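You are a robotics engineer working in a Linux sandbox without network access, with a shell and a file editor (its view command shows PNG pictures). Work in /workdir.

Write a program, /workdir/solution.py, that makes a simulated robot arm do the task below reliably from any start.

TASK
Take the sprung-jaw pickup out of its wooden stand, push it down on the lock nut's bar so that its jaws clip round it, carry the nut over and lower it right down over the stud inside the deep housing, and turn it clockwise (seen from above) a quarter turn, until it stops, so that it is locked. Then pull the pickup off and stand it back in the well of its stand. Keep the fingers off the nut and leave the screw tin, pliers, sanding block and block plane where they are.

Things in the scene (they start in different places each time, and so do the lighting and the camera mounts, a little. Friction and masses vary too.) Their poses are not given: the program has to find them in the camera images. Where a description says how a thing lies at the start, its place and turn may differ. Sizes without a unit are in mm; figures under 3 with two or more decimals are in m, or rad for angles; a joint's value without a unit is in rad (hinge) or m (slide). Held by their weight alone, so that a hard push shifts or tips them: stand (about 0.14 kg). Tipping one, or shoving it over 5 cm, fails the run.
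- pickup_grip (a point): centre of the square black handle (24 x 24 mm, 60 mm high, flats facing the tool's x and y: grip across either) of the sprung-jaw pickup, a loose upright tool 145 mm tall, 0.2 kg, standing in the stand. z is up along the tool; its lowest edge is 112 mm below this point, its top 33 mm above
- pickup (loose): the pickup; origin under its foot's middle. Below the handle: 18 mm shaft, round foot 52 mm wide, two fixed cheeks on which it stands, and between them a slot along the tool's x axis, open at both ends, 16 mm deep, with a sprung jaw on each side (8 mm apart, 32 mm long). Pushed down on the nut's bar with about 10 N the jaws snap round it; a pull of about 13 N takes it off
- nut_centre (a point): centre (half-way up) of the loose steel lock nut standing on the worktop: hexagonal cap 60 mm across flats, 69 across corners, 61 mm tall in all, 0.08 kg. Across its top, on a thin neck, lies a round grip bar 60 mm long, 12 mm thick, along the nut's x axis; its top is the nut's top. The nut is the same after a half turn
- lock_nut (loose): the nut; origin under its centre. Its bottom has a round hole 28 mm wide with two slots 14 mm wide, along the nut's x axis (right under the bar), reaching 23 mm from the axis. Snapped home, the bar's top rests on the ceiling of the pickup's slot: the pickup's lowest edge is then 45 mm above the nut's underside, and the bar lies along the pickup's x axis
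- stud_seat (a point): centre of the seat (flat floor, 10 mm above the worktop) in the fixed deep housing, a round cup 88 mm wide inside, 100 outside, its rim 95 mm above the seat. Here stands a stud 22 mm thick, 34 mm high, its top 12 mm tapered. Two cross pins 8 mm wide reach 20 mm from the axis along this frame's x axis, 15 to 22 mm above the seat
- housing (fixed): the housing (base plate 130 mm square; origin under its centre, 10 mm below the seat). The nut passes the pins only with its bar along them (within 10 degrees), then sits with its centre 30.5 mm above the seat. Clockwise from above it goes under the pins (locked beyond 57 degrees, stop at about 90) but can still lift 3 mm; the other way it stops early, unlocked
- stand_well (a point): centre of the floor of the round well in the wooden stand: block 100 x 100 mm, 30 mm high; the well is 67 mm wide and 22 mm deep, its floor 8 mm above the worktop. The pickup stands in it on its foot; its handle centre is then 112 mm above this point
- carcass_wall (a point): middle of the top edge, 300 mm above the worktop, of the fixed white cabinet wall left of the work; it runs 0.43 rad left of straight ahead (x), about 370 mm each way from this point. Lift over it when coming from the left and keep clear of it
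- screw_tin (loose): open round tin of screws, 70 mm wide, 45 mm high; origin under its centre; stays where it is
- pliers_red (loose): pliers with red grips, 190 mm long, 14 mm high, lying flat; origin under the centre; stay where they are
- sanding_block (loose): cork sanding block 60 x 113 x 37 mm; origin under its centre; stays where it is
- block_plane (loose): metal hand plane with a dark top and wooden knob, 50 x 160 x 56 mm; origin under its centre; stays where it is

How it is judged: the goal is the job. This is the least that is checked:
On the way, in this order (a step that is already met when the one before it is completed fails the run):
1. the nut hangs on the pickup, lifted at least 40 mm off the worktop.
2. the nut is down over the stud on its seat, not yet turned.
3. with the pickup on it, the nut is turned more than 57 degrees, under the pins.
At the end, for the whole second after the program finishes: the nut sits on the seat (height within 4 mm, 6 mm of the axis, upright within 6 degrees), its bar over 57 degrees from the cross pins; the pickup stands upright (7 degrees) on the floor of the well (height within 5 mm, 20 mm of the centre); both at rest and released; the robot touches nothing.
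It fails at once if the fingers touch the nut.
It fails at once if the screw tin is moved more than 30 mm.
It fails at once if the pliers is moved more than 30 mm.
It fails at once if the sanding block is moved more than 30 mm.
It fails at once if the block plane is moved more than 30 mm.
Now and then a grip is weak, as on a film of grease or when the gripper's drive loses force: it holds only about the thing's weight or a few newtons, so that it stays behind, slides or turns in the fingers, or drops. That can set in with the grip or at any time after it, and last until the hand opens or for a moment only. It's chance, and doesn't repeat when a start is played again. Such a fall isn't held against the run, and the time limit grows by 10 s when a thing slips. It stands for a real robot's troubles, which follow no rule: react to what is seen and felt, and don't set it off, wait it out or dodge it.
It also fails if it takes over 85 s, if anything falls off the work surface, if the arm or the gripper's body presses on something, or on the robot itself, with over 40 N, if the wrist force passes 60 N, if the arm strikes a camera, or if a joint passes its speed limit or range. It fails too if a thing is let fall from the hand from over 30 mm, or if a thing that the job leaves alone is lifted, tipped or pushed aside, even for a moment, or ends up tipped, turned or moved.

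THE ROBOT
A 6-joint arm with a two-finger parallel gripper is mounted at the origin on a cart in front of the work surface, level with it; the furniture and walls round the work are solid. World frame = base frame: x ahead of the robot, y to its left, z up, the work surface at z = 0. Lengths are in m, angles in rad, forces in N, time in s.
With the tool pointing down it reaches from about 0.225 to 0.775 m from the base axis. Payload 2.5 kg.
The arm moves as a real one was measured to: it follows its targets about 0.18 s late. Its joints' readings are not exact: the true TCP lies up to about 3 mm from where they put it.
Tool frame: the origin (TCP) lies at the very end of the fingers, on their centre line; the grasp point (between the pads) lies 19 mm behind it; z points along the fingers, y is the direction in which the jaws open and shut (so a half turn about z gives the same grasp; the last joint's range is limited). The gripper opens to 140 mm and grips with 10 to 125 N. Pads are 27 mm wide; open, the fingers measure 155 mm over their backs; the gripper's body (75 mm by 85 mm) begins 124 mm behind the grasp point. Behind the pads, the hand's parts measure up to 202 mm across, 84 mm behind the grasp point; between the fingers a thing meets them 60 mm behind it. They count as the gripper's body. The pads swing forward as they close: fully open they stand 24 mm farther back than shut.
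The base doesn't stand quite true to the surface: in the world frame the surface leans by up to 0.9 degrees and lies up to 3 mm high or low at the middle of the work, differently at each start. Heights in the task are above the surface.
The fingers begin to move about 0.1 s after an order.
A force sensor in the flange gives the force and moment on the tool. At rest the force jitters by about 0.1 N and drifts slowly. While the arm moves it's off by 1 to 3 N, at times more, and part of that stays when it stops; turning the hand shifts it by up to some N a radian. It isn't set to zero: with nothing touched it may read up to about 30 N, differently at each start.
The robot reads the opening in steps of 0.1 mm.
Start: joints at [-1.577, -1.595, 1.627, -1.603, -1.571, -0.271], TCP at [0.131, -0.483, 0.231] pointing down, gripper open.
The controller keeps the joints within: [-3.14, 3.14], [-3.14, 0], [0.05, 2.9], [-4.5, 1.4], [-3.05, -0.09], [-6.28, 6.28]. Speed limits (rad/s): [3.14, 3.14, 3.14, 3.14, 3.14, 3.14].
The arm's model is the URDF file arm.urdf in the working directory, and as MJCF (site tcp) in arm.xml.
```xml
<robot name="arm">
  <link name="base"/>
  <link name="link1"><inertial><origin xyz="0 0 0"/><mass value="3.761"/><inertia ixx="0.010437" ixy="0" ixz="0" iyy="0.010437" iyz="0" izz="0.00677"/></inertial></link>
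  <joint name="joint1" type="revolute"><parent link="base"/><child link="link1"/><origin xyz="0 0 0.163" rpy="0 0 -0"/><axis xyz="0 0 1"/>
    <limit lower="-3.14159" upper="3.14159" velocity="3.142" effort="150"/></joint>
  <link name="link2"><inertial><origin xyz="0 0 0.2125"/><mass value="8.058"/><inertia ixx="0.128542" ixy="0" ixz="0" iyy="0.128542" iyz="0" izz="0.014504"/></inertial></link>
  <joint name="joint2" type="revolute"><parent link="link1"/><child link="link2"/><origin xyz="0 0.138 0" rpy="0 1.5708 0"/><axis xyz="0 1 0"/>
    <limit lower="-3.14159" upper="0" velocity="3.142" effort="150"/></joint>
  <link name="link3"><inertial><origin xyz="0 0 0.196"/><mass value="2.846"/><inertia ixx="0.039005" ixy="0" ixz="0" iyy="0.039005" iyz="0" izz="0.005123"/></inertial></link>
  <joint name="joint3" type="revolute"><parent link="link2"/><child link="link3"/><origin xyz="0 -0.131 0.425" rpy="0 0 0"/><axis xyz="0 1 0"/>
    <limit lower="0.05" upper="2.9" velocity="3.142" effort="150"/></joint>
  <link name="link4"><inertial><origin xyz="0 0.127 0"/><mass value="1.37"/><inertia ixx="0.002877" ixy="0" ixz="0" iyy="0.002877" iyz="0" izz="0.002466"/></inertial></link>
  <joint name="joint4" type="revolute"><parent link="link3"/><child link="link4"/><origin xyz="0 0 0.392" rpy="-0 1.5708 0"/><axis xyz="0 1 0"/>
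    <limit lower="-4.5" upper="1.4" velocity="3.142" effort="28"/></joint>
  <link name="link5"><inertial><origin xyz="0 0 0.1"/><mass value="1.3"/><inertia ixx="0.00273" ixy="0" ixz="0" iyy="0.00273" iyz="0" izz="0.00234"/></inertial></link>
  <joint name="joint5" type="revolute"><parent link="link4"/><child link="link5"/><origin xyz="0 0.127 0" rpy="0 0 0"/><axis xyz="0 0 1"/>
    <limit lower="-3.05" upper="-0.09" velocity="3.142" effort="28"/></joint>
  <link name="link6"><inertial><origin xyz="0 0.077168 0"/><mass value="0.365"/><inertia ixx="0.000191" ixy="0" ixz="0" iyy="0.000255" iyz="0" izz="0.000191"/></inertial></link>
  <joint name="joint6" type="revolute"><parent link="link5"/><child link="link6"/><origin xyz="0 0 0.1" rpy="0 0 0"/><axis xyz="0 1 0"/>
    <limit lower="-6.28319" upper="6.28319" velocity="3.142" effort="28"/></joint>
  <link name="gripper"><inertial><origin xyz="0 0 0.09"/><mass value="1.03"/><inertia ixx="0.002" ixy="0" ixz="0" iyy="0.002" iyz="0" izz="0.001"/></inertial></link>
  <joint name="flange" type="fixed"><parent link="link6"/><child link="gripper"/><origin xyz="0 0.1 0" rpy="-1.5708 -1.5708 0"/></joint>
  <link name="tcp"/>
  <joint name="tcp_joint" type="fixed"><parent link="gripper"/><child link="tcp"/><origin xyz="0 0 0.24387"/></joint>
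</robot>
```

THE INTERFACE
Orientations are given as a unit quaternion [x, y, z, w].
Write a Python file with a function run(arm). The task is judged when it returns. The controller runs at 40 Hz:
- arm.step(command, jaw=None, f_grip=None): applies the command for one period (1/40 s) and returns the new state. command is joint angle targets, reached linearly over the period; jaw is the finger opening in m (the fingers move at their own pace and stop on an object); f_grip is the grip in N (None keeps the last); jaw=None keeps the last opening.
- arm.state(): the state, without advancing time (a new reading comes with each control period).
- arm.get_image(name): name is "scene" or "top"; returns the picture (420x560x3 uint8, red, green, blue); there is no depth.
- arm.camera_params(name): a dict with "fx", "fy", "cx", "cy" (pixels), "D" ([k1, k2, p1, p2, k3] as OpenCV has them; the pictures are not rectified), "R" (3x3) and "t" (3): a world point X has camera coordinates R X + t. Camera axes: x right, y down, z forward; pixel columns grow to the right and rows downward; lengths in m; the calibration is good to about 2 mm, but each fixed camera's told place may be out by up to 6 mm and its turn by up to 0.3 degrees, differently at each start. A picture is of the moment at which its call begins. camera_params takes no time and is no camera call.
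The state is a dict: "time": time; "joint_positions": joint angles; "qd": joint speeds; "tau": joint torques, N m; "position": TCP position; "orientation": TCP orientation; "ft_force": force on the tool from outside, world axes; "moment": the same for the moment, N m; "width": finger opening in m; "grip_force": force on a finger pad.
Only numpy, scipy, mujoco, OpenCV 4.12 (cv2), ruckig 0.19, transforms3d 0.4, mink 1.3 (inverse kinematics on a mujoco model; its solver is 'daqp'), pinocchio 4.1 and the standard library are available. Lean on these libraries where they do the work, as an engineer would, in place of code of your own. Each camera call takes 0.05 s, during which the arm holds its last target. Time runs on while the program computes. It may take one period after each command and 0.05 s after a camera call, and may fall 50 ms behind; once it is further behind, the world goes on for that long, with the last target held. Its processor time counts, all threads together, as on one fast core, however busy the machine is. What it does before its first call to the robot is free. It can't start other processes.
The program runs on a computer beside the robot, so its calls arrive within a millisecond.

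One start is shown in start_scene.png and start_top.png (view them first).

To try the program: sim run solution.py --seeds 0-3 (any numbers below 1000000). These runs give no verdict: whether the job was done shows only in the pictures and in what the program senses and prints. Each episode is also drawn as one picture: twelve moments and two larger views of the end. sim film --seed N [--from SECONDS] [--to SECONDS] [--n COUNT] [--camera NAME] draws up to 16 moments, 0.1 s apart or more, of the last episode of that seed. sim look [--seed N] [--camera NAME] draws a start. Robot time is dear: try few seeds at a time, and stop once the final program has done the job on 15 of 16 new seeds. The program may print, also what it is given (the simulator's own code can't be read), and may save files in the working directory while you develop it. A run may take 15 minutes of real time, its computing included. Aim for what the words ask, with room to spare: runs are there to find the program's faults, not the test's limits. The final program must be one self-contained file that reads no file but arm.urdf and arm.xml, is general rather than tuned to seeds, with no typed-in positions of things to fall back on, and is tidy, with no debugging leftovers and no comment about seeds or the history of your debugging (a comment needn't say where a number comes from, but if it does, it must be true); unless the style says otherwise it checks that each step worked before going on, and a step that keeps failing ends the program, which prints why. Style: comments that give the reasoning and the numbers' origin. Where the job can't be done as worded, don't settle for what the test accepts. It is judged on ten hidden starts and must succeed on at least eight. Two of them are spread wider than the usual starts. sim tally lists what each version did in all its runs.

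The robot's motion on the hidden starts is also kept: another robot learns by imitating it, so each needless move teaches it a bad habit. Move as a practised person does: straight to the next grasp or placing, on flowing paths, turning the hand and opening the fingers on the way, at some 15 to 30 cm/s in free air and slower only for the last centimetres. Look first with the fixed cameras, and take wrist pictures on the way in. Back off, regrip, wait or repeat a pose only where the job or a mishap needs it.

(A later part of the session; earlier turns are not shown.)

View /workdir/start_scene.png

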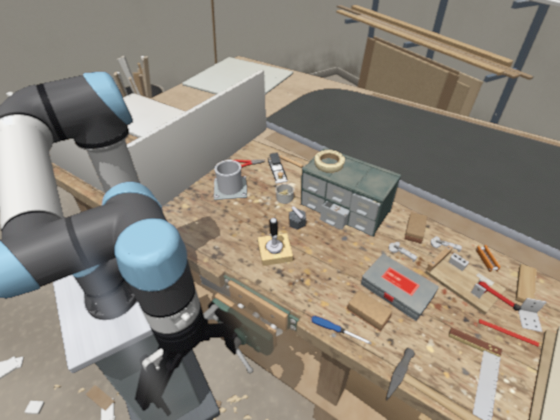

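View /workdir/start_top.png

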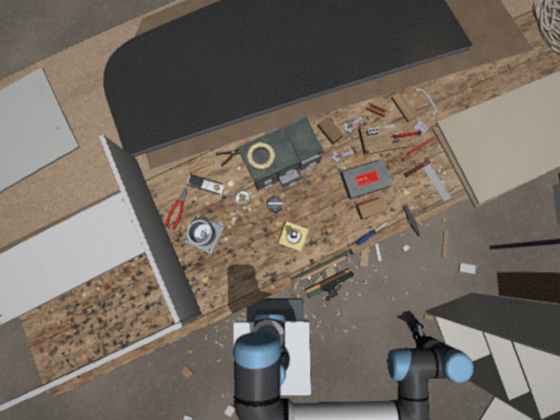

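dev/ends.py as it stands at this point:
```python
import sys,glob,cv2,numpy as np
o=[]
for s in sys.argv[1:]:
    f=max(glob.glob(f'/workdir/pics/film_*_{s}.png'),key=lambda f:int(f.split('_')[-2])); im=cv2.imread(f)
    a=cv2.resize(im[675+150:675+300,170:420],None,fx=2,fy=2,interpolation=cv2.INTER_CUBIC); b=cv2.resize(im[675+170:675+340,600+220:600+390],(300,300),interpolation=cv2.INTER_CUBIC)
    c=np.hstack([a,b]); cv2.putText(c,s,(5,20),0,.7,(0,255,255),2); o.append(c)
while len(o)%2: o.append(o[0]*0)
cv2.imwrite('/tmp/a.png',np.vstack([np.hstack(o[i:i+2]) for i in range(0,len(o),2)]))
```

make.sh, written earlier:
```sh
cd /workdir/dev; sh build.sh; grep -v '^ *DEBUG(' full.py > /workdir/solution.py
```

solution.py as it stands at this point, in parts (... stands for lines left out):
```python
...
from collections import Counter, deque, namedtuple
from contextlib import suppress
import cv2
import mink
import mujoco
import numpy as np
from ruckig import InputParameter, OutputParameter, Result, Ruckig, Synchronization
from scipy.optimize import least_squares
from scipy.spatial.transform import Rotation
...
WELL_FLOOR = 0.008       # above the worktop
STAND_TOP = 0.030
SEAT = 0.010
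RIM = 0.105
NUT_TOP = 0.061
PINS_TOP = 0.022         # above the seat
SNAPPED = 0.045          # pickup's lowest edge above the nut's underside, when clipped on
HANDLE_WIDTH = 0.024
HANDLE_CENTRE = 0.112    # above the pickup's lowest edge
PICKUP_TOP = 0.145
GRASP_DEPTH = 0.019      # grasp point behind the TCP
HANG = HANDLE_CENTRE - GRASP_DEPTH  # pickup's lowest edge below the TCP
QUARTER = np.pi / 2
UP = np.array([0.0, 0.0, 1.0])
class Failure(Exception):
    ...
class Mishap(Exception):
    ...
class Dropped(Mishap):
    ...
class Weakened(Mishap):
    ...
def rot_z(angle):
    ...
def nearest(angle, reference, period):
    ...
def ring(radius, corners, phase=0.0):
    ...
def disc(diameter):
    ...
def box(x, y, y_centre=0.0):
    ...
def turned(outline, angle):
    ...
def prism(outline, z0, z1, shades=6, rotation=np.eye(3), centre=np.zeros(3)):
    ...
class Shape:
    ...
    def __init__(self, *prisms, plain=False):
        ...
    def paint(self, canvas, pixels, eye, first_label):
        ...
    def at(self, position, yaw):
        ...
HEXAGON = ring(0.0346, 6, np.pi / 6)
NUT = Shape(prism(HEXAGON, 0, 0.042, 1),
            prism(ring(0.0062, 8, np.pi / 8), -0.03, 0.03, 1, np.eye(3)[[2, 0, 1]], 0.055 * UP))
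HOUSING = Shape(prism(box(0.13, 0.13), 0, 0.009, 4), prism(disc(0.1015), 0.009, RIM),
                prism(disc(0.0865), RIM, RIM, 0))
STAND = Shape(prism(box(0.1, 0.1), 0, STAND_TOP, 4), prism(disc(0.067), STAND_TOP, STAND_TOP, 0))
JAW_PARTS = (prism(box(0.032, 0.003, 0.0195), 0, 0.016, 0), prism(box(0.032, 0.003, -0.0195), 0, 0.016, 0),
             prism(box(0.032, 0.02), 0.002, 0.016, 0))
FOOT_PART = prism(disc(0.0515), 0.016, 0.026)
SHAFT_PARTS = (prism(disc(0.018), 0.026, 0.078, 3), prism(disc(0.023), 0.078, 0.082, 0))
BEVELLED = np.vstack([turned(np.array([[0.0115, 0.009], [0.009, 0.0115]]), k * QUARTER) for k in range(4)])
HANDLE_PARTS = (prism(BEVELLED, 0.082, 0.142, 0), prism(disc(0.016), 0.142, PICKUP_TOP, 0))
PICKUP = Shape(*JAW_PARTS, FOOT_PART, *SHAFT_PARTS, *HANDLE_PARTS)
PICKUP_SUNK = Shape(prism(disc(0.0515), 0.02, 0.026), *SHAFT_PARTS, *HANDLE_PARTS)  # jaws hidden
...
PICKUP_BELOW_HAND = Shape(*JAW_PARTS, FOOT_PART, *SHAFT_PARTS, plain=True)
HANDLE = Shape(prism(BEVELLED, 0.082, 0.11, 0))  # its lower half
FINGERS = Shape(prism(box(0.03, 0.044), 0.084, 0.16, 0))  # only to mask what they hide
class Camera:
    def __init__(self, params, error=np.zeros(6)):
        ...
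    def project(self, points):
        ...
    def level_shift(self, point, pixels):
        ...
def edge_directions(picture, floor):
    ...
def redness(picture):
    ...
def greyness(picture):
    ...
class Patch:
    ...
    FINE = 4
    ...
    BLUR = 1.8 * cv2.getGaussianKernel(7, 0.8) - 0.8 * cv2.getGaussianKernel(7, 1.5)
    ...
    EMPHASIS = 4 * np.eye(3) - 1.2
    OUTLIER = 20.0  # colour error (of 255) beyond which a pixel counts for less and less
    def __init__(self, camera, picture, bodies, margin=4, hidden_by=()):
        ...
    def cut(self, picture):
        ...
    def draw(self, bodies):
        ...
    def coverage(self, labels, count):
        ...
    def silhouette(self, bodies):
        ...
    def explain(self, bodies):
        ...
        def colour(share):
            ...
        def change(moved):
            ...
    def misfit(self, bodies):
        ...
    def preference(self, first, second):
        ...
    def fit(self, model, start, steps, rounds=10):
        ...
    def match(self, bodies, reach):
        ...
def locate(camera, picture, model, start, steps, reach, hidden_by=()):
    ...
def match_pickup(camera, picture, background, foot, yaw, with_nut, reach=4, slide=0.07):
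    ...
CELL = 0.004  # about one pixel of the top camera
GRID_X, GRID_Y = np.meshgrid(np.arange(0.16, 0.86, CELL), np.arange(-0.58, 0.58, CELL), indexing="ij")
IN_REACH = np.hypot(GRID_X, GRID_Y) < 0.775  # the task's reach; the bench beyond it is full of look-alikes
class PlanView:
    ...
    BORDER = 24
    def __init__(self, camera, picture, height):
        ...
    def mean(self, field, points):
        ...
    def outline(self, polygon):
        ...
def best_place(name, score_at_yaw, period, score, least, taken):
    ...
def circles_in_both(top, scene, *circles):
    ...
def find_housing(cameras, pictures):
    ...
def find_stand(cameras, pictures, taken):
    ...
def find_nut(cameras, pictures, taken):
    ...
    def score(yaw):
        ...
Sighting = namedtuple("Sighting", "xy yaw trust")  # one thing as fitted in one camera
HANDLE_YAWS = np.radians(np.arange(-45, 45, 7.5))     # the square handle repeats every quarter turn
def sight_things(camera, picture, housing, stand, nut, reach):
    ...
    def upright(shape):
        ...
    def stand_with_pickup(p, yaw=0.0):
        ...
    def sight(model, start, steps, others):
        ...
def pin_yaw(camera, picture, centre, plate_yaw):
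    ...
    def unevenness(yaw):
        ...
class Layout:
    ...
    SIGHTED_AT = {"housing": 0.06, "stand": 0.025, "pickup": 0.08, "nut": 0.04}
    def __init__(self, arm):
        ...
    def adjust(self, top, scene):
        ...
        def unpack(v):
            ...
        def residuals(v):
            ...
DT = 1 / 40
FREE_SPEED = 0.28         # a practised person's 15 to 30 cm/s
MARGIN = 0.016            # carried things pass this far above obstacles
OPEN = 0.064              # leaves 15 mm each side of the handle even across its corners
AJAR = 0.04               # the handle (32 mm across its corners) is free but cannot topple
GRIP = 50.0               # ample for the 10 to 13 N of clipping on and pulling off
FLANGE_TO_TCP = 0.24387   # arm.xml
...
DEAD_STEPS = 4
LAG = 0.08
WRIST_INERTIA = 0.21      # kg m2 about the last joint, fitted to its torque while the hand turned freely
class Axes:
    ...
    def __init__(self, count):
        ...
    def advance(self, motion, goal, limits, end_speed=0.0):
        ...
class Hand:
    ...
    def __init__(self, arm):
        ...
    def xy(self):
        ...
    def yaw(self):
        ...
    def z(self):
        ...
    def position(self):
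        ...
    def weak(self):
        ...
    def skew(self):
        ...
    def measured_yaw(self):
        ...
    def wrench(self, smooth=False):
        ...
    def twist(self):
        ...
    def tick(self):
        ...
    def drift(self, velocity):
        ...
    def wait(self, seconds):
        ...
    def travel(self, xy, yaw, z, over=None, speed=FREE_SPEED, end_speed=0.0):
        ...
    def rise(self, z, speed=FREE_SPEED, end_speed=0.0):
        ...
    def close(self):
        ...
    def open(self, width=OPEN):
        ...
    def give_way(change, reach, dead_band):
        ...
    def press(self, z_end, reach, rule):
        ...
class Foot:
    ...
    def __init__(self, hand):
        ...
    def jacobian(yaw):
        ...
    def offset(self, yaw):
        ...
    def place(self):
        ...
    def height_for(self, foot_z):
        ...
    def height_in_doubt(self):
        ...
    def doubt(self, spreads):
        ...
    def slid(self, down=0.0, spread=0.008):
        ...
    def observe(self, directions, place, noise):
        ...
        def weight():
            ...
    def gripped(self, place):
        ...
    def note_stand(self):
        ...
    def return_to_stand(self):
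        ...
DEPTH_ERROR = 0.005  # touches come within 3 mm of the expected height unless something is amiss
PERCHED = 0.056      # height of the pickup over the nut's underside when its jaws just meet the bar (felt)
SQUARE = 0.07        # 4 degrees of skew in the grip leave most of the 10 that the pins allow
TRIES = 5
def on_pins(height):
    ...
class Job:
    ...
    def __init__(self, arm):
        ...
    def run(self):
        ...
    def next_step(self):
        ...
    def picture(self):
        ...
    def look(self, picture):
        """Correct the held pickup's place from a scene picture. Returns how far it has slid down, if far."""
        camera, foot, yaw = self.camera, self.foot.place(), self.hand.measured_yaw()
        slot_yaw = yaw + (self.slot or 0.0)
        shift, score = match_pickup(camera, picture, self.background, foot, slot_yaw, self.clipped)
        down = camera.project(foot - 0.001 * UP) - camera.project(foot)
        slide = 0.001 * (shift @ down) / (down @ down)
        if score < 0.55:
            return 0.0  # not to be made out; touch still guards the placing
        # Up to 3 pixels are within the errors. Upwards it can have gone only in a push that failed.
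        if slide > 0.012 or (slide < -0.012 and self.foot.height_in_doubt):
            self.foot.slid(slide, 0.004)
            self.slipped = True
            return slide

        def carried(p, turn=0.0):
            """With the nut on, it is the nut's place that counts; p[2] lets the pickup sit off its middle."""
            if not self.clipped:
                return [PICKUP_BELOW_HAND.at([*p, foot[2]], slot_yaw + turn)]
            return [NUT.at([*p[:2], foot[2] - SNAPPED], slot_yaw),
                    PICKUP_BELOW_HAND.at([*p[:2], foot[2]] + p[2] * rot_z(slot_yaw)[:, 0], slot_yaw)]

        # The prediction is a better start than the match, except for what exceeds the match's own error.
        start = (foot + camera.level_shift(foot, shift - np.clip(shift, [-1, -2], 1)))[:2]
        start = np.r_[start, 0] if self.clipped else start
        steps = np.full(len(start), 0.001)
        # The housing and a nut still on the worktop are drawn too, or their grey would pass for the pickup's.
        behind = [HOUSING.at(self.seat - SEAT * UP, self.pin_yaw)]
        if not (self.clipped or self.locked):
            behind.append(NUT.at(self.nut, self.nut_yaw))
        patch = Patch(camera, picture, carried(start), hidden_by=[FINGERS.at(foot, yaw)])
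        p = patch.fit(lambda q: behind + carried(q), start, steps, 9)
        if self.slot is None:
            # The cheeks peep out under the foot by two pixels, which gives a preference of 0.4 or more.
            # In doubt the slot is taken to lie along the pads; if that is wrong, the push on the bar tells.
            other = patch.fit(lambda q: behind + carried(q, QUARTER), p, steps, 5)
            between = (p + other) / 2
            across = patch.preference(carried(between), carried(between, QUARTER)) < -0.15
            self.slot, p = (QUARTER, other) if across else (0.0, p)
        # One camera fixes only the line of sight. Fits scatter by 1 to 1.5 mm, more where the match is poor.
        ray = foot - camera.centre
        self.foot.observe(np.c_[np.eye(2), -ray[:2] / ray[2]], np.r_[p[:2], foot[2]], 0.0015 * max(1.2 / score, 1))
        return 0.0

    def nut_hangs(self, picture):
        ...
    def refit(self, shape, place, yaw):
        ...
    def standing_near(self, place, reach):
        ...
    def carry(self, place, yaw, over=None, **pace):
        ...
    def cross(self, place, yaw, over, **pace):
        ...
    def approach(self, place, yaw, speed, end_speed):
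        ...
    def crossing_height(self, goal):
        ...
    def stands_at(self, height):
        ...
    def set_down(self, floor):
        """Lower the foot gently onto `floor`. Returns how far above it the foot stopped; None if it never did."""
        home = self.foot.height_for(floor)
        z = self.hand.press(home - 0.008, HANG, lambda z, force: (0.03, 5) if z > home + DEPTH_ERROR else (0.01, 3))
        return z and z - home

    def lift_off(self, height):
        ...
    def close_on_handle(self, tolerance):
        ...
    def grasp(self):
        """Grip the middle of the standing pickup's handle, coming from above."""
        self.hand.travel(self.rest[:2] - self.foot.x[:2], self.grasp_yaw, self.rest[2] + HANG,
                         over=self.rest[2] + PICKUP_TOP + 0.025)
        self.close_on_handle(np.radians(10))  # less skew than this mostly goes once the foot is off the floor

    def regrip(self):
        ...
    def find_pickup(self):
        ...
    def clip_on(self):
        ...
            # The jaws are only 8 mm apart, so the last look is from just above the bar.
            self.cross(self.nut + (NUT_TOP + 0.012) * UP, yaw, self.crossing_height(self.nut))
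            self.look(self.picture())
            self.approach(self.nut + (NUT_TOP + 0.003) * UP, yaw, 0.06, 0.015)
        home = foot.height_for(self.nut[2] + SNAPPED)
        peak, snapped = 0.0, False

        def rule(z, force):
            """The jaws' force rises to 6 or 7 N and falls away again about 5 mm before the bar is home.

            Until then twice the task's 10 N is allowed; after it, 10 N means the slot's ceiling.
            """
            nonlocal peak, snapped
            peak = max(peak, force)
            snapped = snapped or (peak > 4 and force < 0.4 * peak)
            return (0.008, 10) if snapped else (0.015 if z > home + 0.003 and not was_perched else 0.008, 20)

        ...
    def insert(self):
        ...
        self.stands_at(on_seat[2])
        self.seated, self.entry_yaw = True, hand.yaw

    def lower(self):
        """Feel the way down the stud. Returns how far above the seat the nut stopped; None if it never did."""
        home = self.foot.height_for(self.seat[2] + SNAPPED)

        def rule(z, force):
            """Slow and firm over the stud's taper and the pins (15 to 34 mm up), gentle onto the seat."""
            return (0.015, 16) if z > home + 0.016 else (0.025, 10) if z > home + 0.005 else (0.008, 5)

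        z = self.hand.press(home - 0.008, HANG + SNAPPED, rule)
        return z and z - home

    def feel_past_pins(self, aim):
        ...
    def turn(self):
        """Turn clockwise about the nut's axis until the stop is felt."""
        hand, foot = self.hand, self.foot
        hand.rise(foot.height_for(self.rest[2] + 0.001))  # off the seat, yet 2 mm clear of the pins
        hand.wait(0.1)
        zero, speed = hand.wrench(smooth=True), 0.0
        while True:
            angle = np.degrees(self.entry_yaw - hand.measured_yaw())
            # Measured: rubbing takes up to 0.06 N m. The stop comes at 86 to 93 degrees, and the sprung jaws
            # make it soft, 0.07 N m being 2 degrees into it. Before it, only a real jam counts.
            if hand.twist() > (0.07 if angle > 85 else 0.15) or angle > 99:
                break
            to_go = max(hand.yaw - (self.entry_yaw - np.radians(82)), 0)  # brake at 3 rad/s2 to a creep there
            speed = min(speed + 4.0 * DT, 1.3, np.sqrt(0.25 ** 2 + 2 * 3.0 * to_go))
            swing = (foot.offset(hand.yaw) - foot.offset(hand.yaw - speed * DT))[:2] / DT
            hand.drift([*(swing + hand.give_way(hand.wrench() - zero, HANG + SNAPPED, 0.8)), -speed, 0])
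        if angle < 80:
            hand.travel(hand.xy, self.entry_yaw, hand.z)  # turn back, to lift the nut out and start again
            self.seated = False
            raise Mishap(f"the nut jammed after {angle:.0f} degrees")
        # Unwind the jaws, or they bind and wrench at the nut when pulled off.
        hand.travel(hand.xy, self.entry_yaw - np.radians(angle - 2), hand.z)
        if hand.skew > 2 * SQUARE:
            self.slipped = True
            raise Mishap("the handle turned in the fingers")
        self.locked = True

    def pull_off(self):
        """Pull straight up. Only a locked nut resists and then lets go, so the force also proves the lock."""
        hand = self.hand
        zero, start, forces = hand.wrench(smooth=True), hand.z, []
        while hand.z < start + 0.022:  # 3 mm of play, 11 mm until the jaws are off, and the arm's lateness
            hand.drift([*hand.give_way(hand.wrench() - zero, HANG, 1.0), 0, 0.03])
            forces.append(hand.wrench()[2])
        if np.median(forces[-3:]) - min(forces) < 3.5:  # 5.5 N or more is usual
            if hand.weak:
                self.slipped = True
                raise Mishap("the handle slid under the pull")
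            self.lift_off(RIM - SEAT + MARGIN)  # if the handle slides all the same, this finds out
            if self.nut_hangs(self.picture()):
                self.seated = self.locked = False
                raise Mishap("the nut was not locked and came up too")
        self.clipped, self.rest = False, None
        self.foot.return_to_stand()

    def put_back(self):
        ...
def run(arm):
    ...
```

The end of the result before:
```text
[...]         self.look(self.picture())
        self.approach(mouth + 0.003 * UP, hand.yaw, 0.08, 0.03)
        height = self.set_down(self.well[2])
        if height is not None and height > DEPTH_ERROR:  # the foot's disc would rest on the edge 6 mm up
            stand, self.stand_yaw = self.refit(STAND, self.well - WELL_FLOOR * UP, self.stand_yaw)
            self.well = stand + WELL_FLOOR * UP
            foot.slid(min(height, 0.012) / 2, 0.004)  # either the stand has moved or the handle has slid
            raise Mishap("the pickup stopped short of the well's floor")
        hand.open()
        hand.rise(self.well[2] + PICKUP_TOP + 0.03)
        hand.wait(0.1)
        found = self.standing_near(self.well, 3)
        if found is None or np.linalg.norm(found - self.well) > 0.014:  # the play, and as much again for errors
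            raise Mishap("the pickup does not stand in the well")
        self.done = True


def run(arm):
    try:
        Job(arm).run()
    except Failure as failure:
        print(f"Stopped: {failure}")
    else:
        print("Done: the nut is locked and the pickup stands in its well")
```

```bash
cd /workdir/dev && python3 - <<'E'
def sub(f,a,b):
    s=open(f).read(); assert s.count(a)==1,(f,a,s.count(a)); open(f,'w').write(s.replace(a,b))
J='p_job.py'
sub(J,"The stop comes at 86 to 93 degrees","The stop comes at 86 to 95 degrees")
sub(J,"which gives a preference of 0.4 or more.","which mostly gives a preference of 0.4 to 0.9.")
sub(J,"less skew than this mostly goes","less skew than this often goes")
sub(J,'''"""Pull straight up. Only a locked nut resists and then lets go, so the force also proves the lock."""''','''"""Pull straight up. Only a nut held by the pins resists and then lets go, so the force checks that too."""''')
sub(J,'''        def rule(z, force):
            """Slow and firm''','''        def rule(z, _force):
            """Slow and firm''')
sub(J,"lambda z, force: (0.03, 5) if z > home + DEPTH_ERROR","lambda z, _force: (0.03, 5) if z > home + DEPTH_ERROR")
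E
sh make.sh; cd /workdir; awk 'length>120' solution.py; md5sum solution.py; sim run solution.py --seeds 300-303 | tee -a dev/final_runs.txt | sed 's/(forces smoothed.*limit)//' | grep -v drawn
```

```text
2d255d4a17a570fbe784b4674acb5e84  solution.py
seed 300: ran (24.83 s, 0.56 s of it while the program computed)
  peaks : {'wrist_N': 11.13, 'joint_speed': 0.41}
  printed:
    Done: the nut is locked and the pickup stands in its well
seed 301: ran (29.5 s, 0.4 s of it while the program computed)
  peaks : {'wrist_N': 10.75, 'joint_speed': 0.41}
  printed:
    clip_on: the grip did not hold the pickup
    clip_on: the grip did not hold the pickup
    Done: the nut is locked and the pickup stands in its well
seed 302: ran (25.07 s, 0.38 s of it while the program computed)
  peaks : {'wrist_N': 10.37, 'joint_speed': 0.41}
  printed:
    Done: the nut is locked and the pickup stands in its well
seed 303: ran (24.62 s, 0.35 s of it while the program computed)
  peaks : {'wrist_N': 9.09, 'joint_speed': 0.41}
  printed:
    Done: the nut is locked and the pickup stands in its well
4 run
```

```bash
cd /workdir; sim run solution.py --seeds 304-307 | tee -a dev/final_runs.txt | sed 's/(forces smoothed.*limit)//' | grep -v drawn; python3 dev/ends.py $(seq 300 307)
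```

View /tmp/a.png

```text
seed 304: ran (27.9 s, 0.3 s of it while the program computed)
  peaks : {'wrist_N': 10.56, 'joint_speed': 0.41}
  printed:
    clip_on: the handle sits askew
    the handle sits 4 degrees askew
    Done: the nut is locked and the pickup stands in its well
seed 305: ran (24.01 s, 0.36 s of it while the program computed)
  peaks : {'wrist_N': 9.98, 'joint_speed': 0.41}
  printed:
    Done: the nut is locked and the pickup stands in its well
seed 306: ran (23.65 s, 0.4 s of it while the program computed)
  peaks : {'wrist_N': 10.91, 'joint_speed': 0.41}
  printed:
    Done: the nut is locked and the pickup stands in its well
seed 307: ran (24.94 s, 0.39 s of it while the program computed)
  peaks : {'wrist_N': 9.7, 'joint_speed': 0.41}
  printed:
    Done: the nut is locked and the pickup stands in its well
4 run
```

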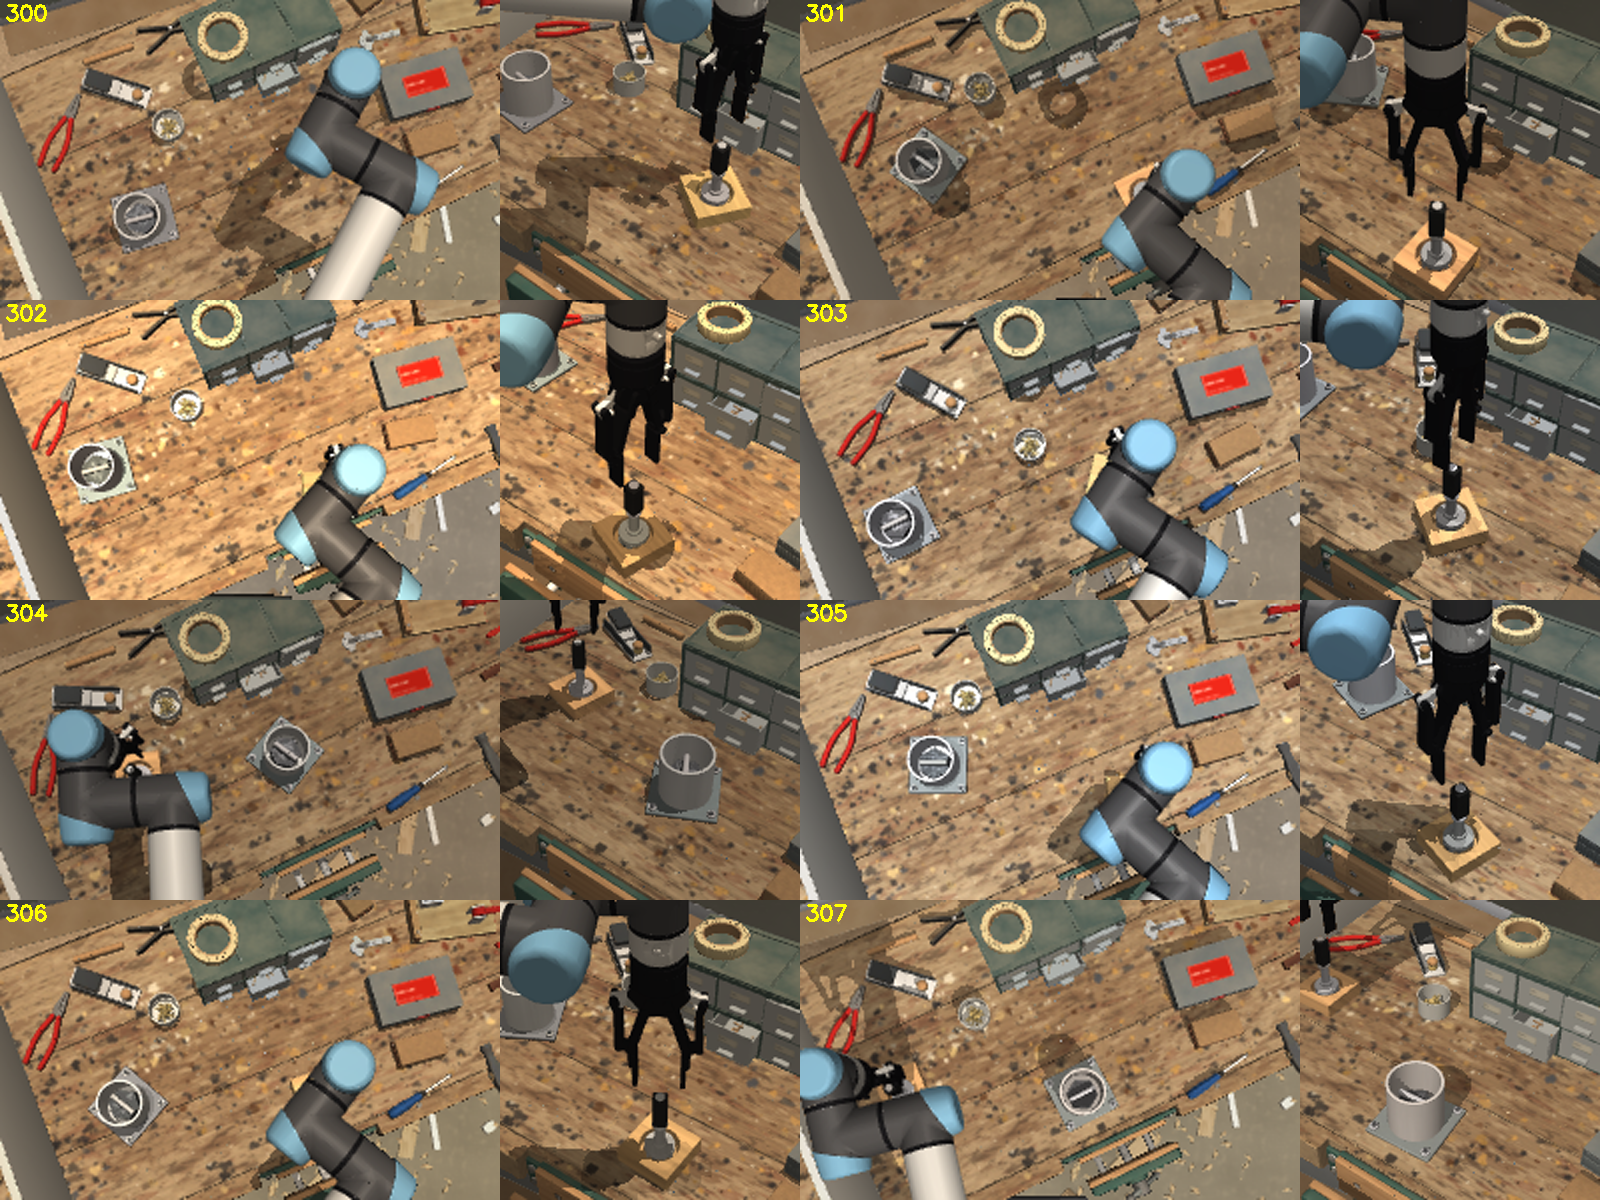

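```bash
cd /workdir; sim run solution.py --seeds 308-311 | tee -a dev/final_runs.txt | sed 's/(forces smoothed.*limit)//' | grep -v drawn
```

```text
seed 308: ran (25.44 s, 0.32 s of it while the program computed)
  peaks : {'wrist_N': 16.52, 'joint_speed': 0.44}
  printed:
    the nut caught on the pins
    Done: the nut is locked and the pickup stands in its well
seed 309: ran (24.82 s, 0.32 s of it while the program computed)
  peaks : {'wrist_N': 12.31, 'joint_speed': 0.41}
  printed:
    Done: the nut is locked and the pickup stands in its well
seed 310: ran (24.6 s, 0.33 s of it while the program computed)
  peaks : {'wrist_N': 9.95, 'joint_speed': 0.41}
  printed:
    Done: the nut is locked and the pickup stands in its well
seed 311: ran (23.63 s, 0.31 s of it while the program computed)
  peaks : {'wrist_N': 9.9, 'joint_speed': 0.41}
  printed:
    Done: the nut is locked and the pickup stands in its well
4 run
```

```bash
cd /workdir; sim run solution.py --seeds 312-315 | tee -a dev/final_runs.txt | sed 's/(forces smoothed.*limit)//' | grep -v drawn; python3 dev/ends.py $(seq 308 315); sim tally; md5sum solution.py
```

View /tmp/a.png

```text
seed 312: ran (24.79 s, 0.64 s of it while the program computed)
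  peaks : {'wrist_N': 10.53, 'joint_speed': 0.41}
  printed:
    Done: the nut is locked and the pickup stands in its well
seed 313: ran (25.59 s, 0.57 s of it while the program computed)
  peaks : {'wrist_N': 10.8, 'joint_speed': 0.41}
  printed:
    the handle sits 15 degrees askew
    Done: the nut is locked and the pickup stands in its well
seed 314: ran (25.89 s, 0.94 s of it while the program computed)
  peaks : {'wrist_N': 10.71, 'joint_speed': 0.45}
  printed:
    the handle sits 15 degrees askew
    Done: the nut is locked and the pickup stands in its well
seed 315: ran (26.35 s, 0.95 s of it while the program computed)
  peaks : {'wrist_N': 12.32, 'joint_speed': 0.41}
  printed:
    Done: the nut is locked and the pickup stands in its well
4 run
versions 1-6: 23 runs
version 7, dev/try.py: 6 runs, on seeds 5-10; peak wrist force 12 N, highest fall 1 mm, largest shift of a thing to be left alone 0 mm
version 8, dev/try.py: 4 runs, on seeds 12-15; peak wrist force 15 N, highest fall 18 mm, largest shift of a thing to be left alone 0 mm
version 9, dev/try.py: 4 runs, on seeds 16-19; peak wrist force 22 N, highest fall 1 mm, largest shift of a thing to be left alone 0 mm
version 10, dev/try.py: 4 runs, on seeds 20-23; peak wrist force 12 N, highest fall 12 mm, largest shift of a thing to be left alone 0 mm
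version 11, solution.py: 4 runs, on seeds 100-103; peak wrist force 28 N, highest fall 1 mm, largest shift of a thing to be left alone 0 mm
version 12, dev/try.py: 3 runs, on seeds 100-101,103; peak wrist force 25 N, highest fall 1 mm, largest shift of a thing to be left alone 0 mm
version 13, dev/e3.py: 1 runs, on seeds 103; peak wrist force 6 N, highest fall 0 mm, largest shift of a thing to be left alone 0 mm
version 14, dev/try.py: 4 runs, on seeds 24-25,101,103; peak wrist force 20 N, highest fall 1 mm, largest shift of a thing to be left alone 0 mm
version 15, dev/e4.py: 2 runs, on seeds 24,103; peak wrist force 21 N, highest fall 0 mm, largest shift of a thing to be left alone 0 mm
version 16, dev/try.py: 4 runs, on seeds 104-107; peak wrist force 13 N, highest fall 1 mm, largest shift of a thing to be left alone 0 mm
version 17, solution.py: 4 runs, on seeds 200-203; peak wrist force 27 N, highest fall 1 mm, largest shift of a thing to be left alone 0 mm
version 18, solution.py as it stands: 16 runs, on seeds 300-315; peak wrist force 16 N, highest fall 1 mm, largest shift of a thing to be left alone 0 mm
2d255d4a17a570fbe784b4674acb5e84  solution.py
```

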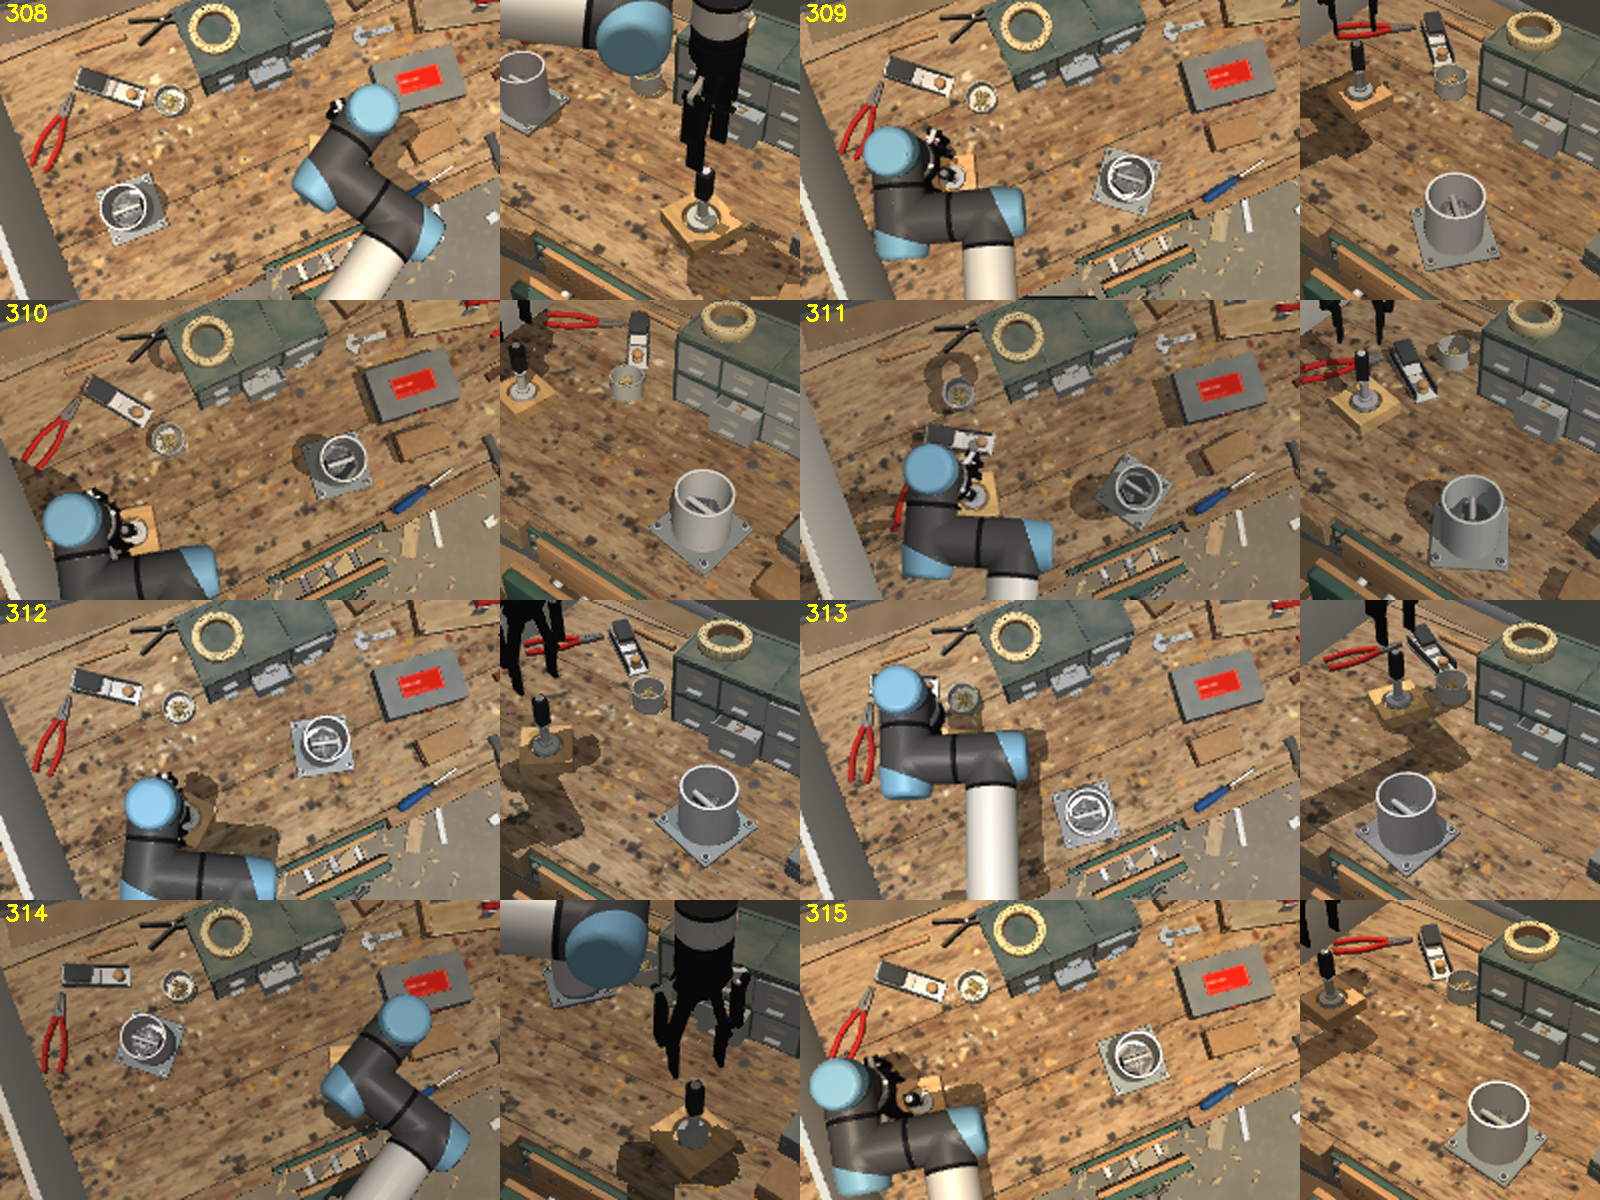

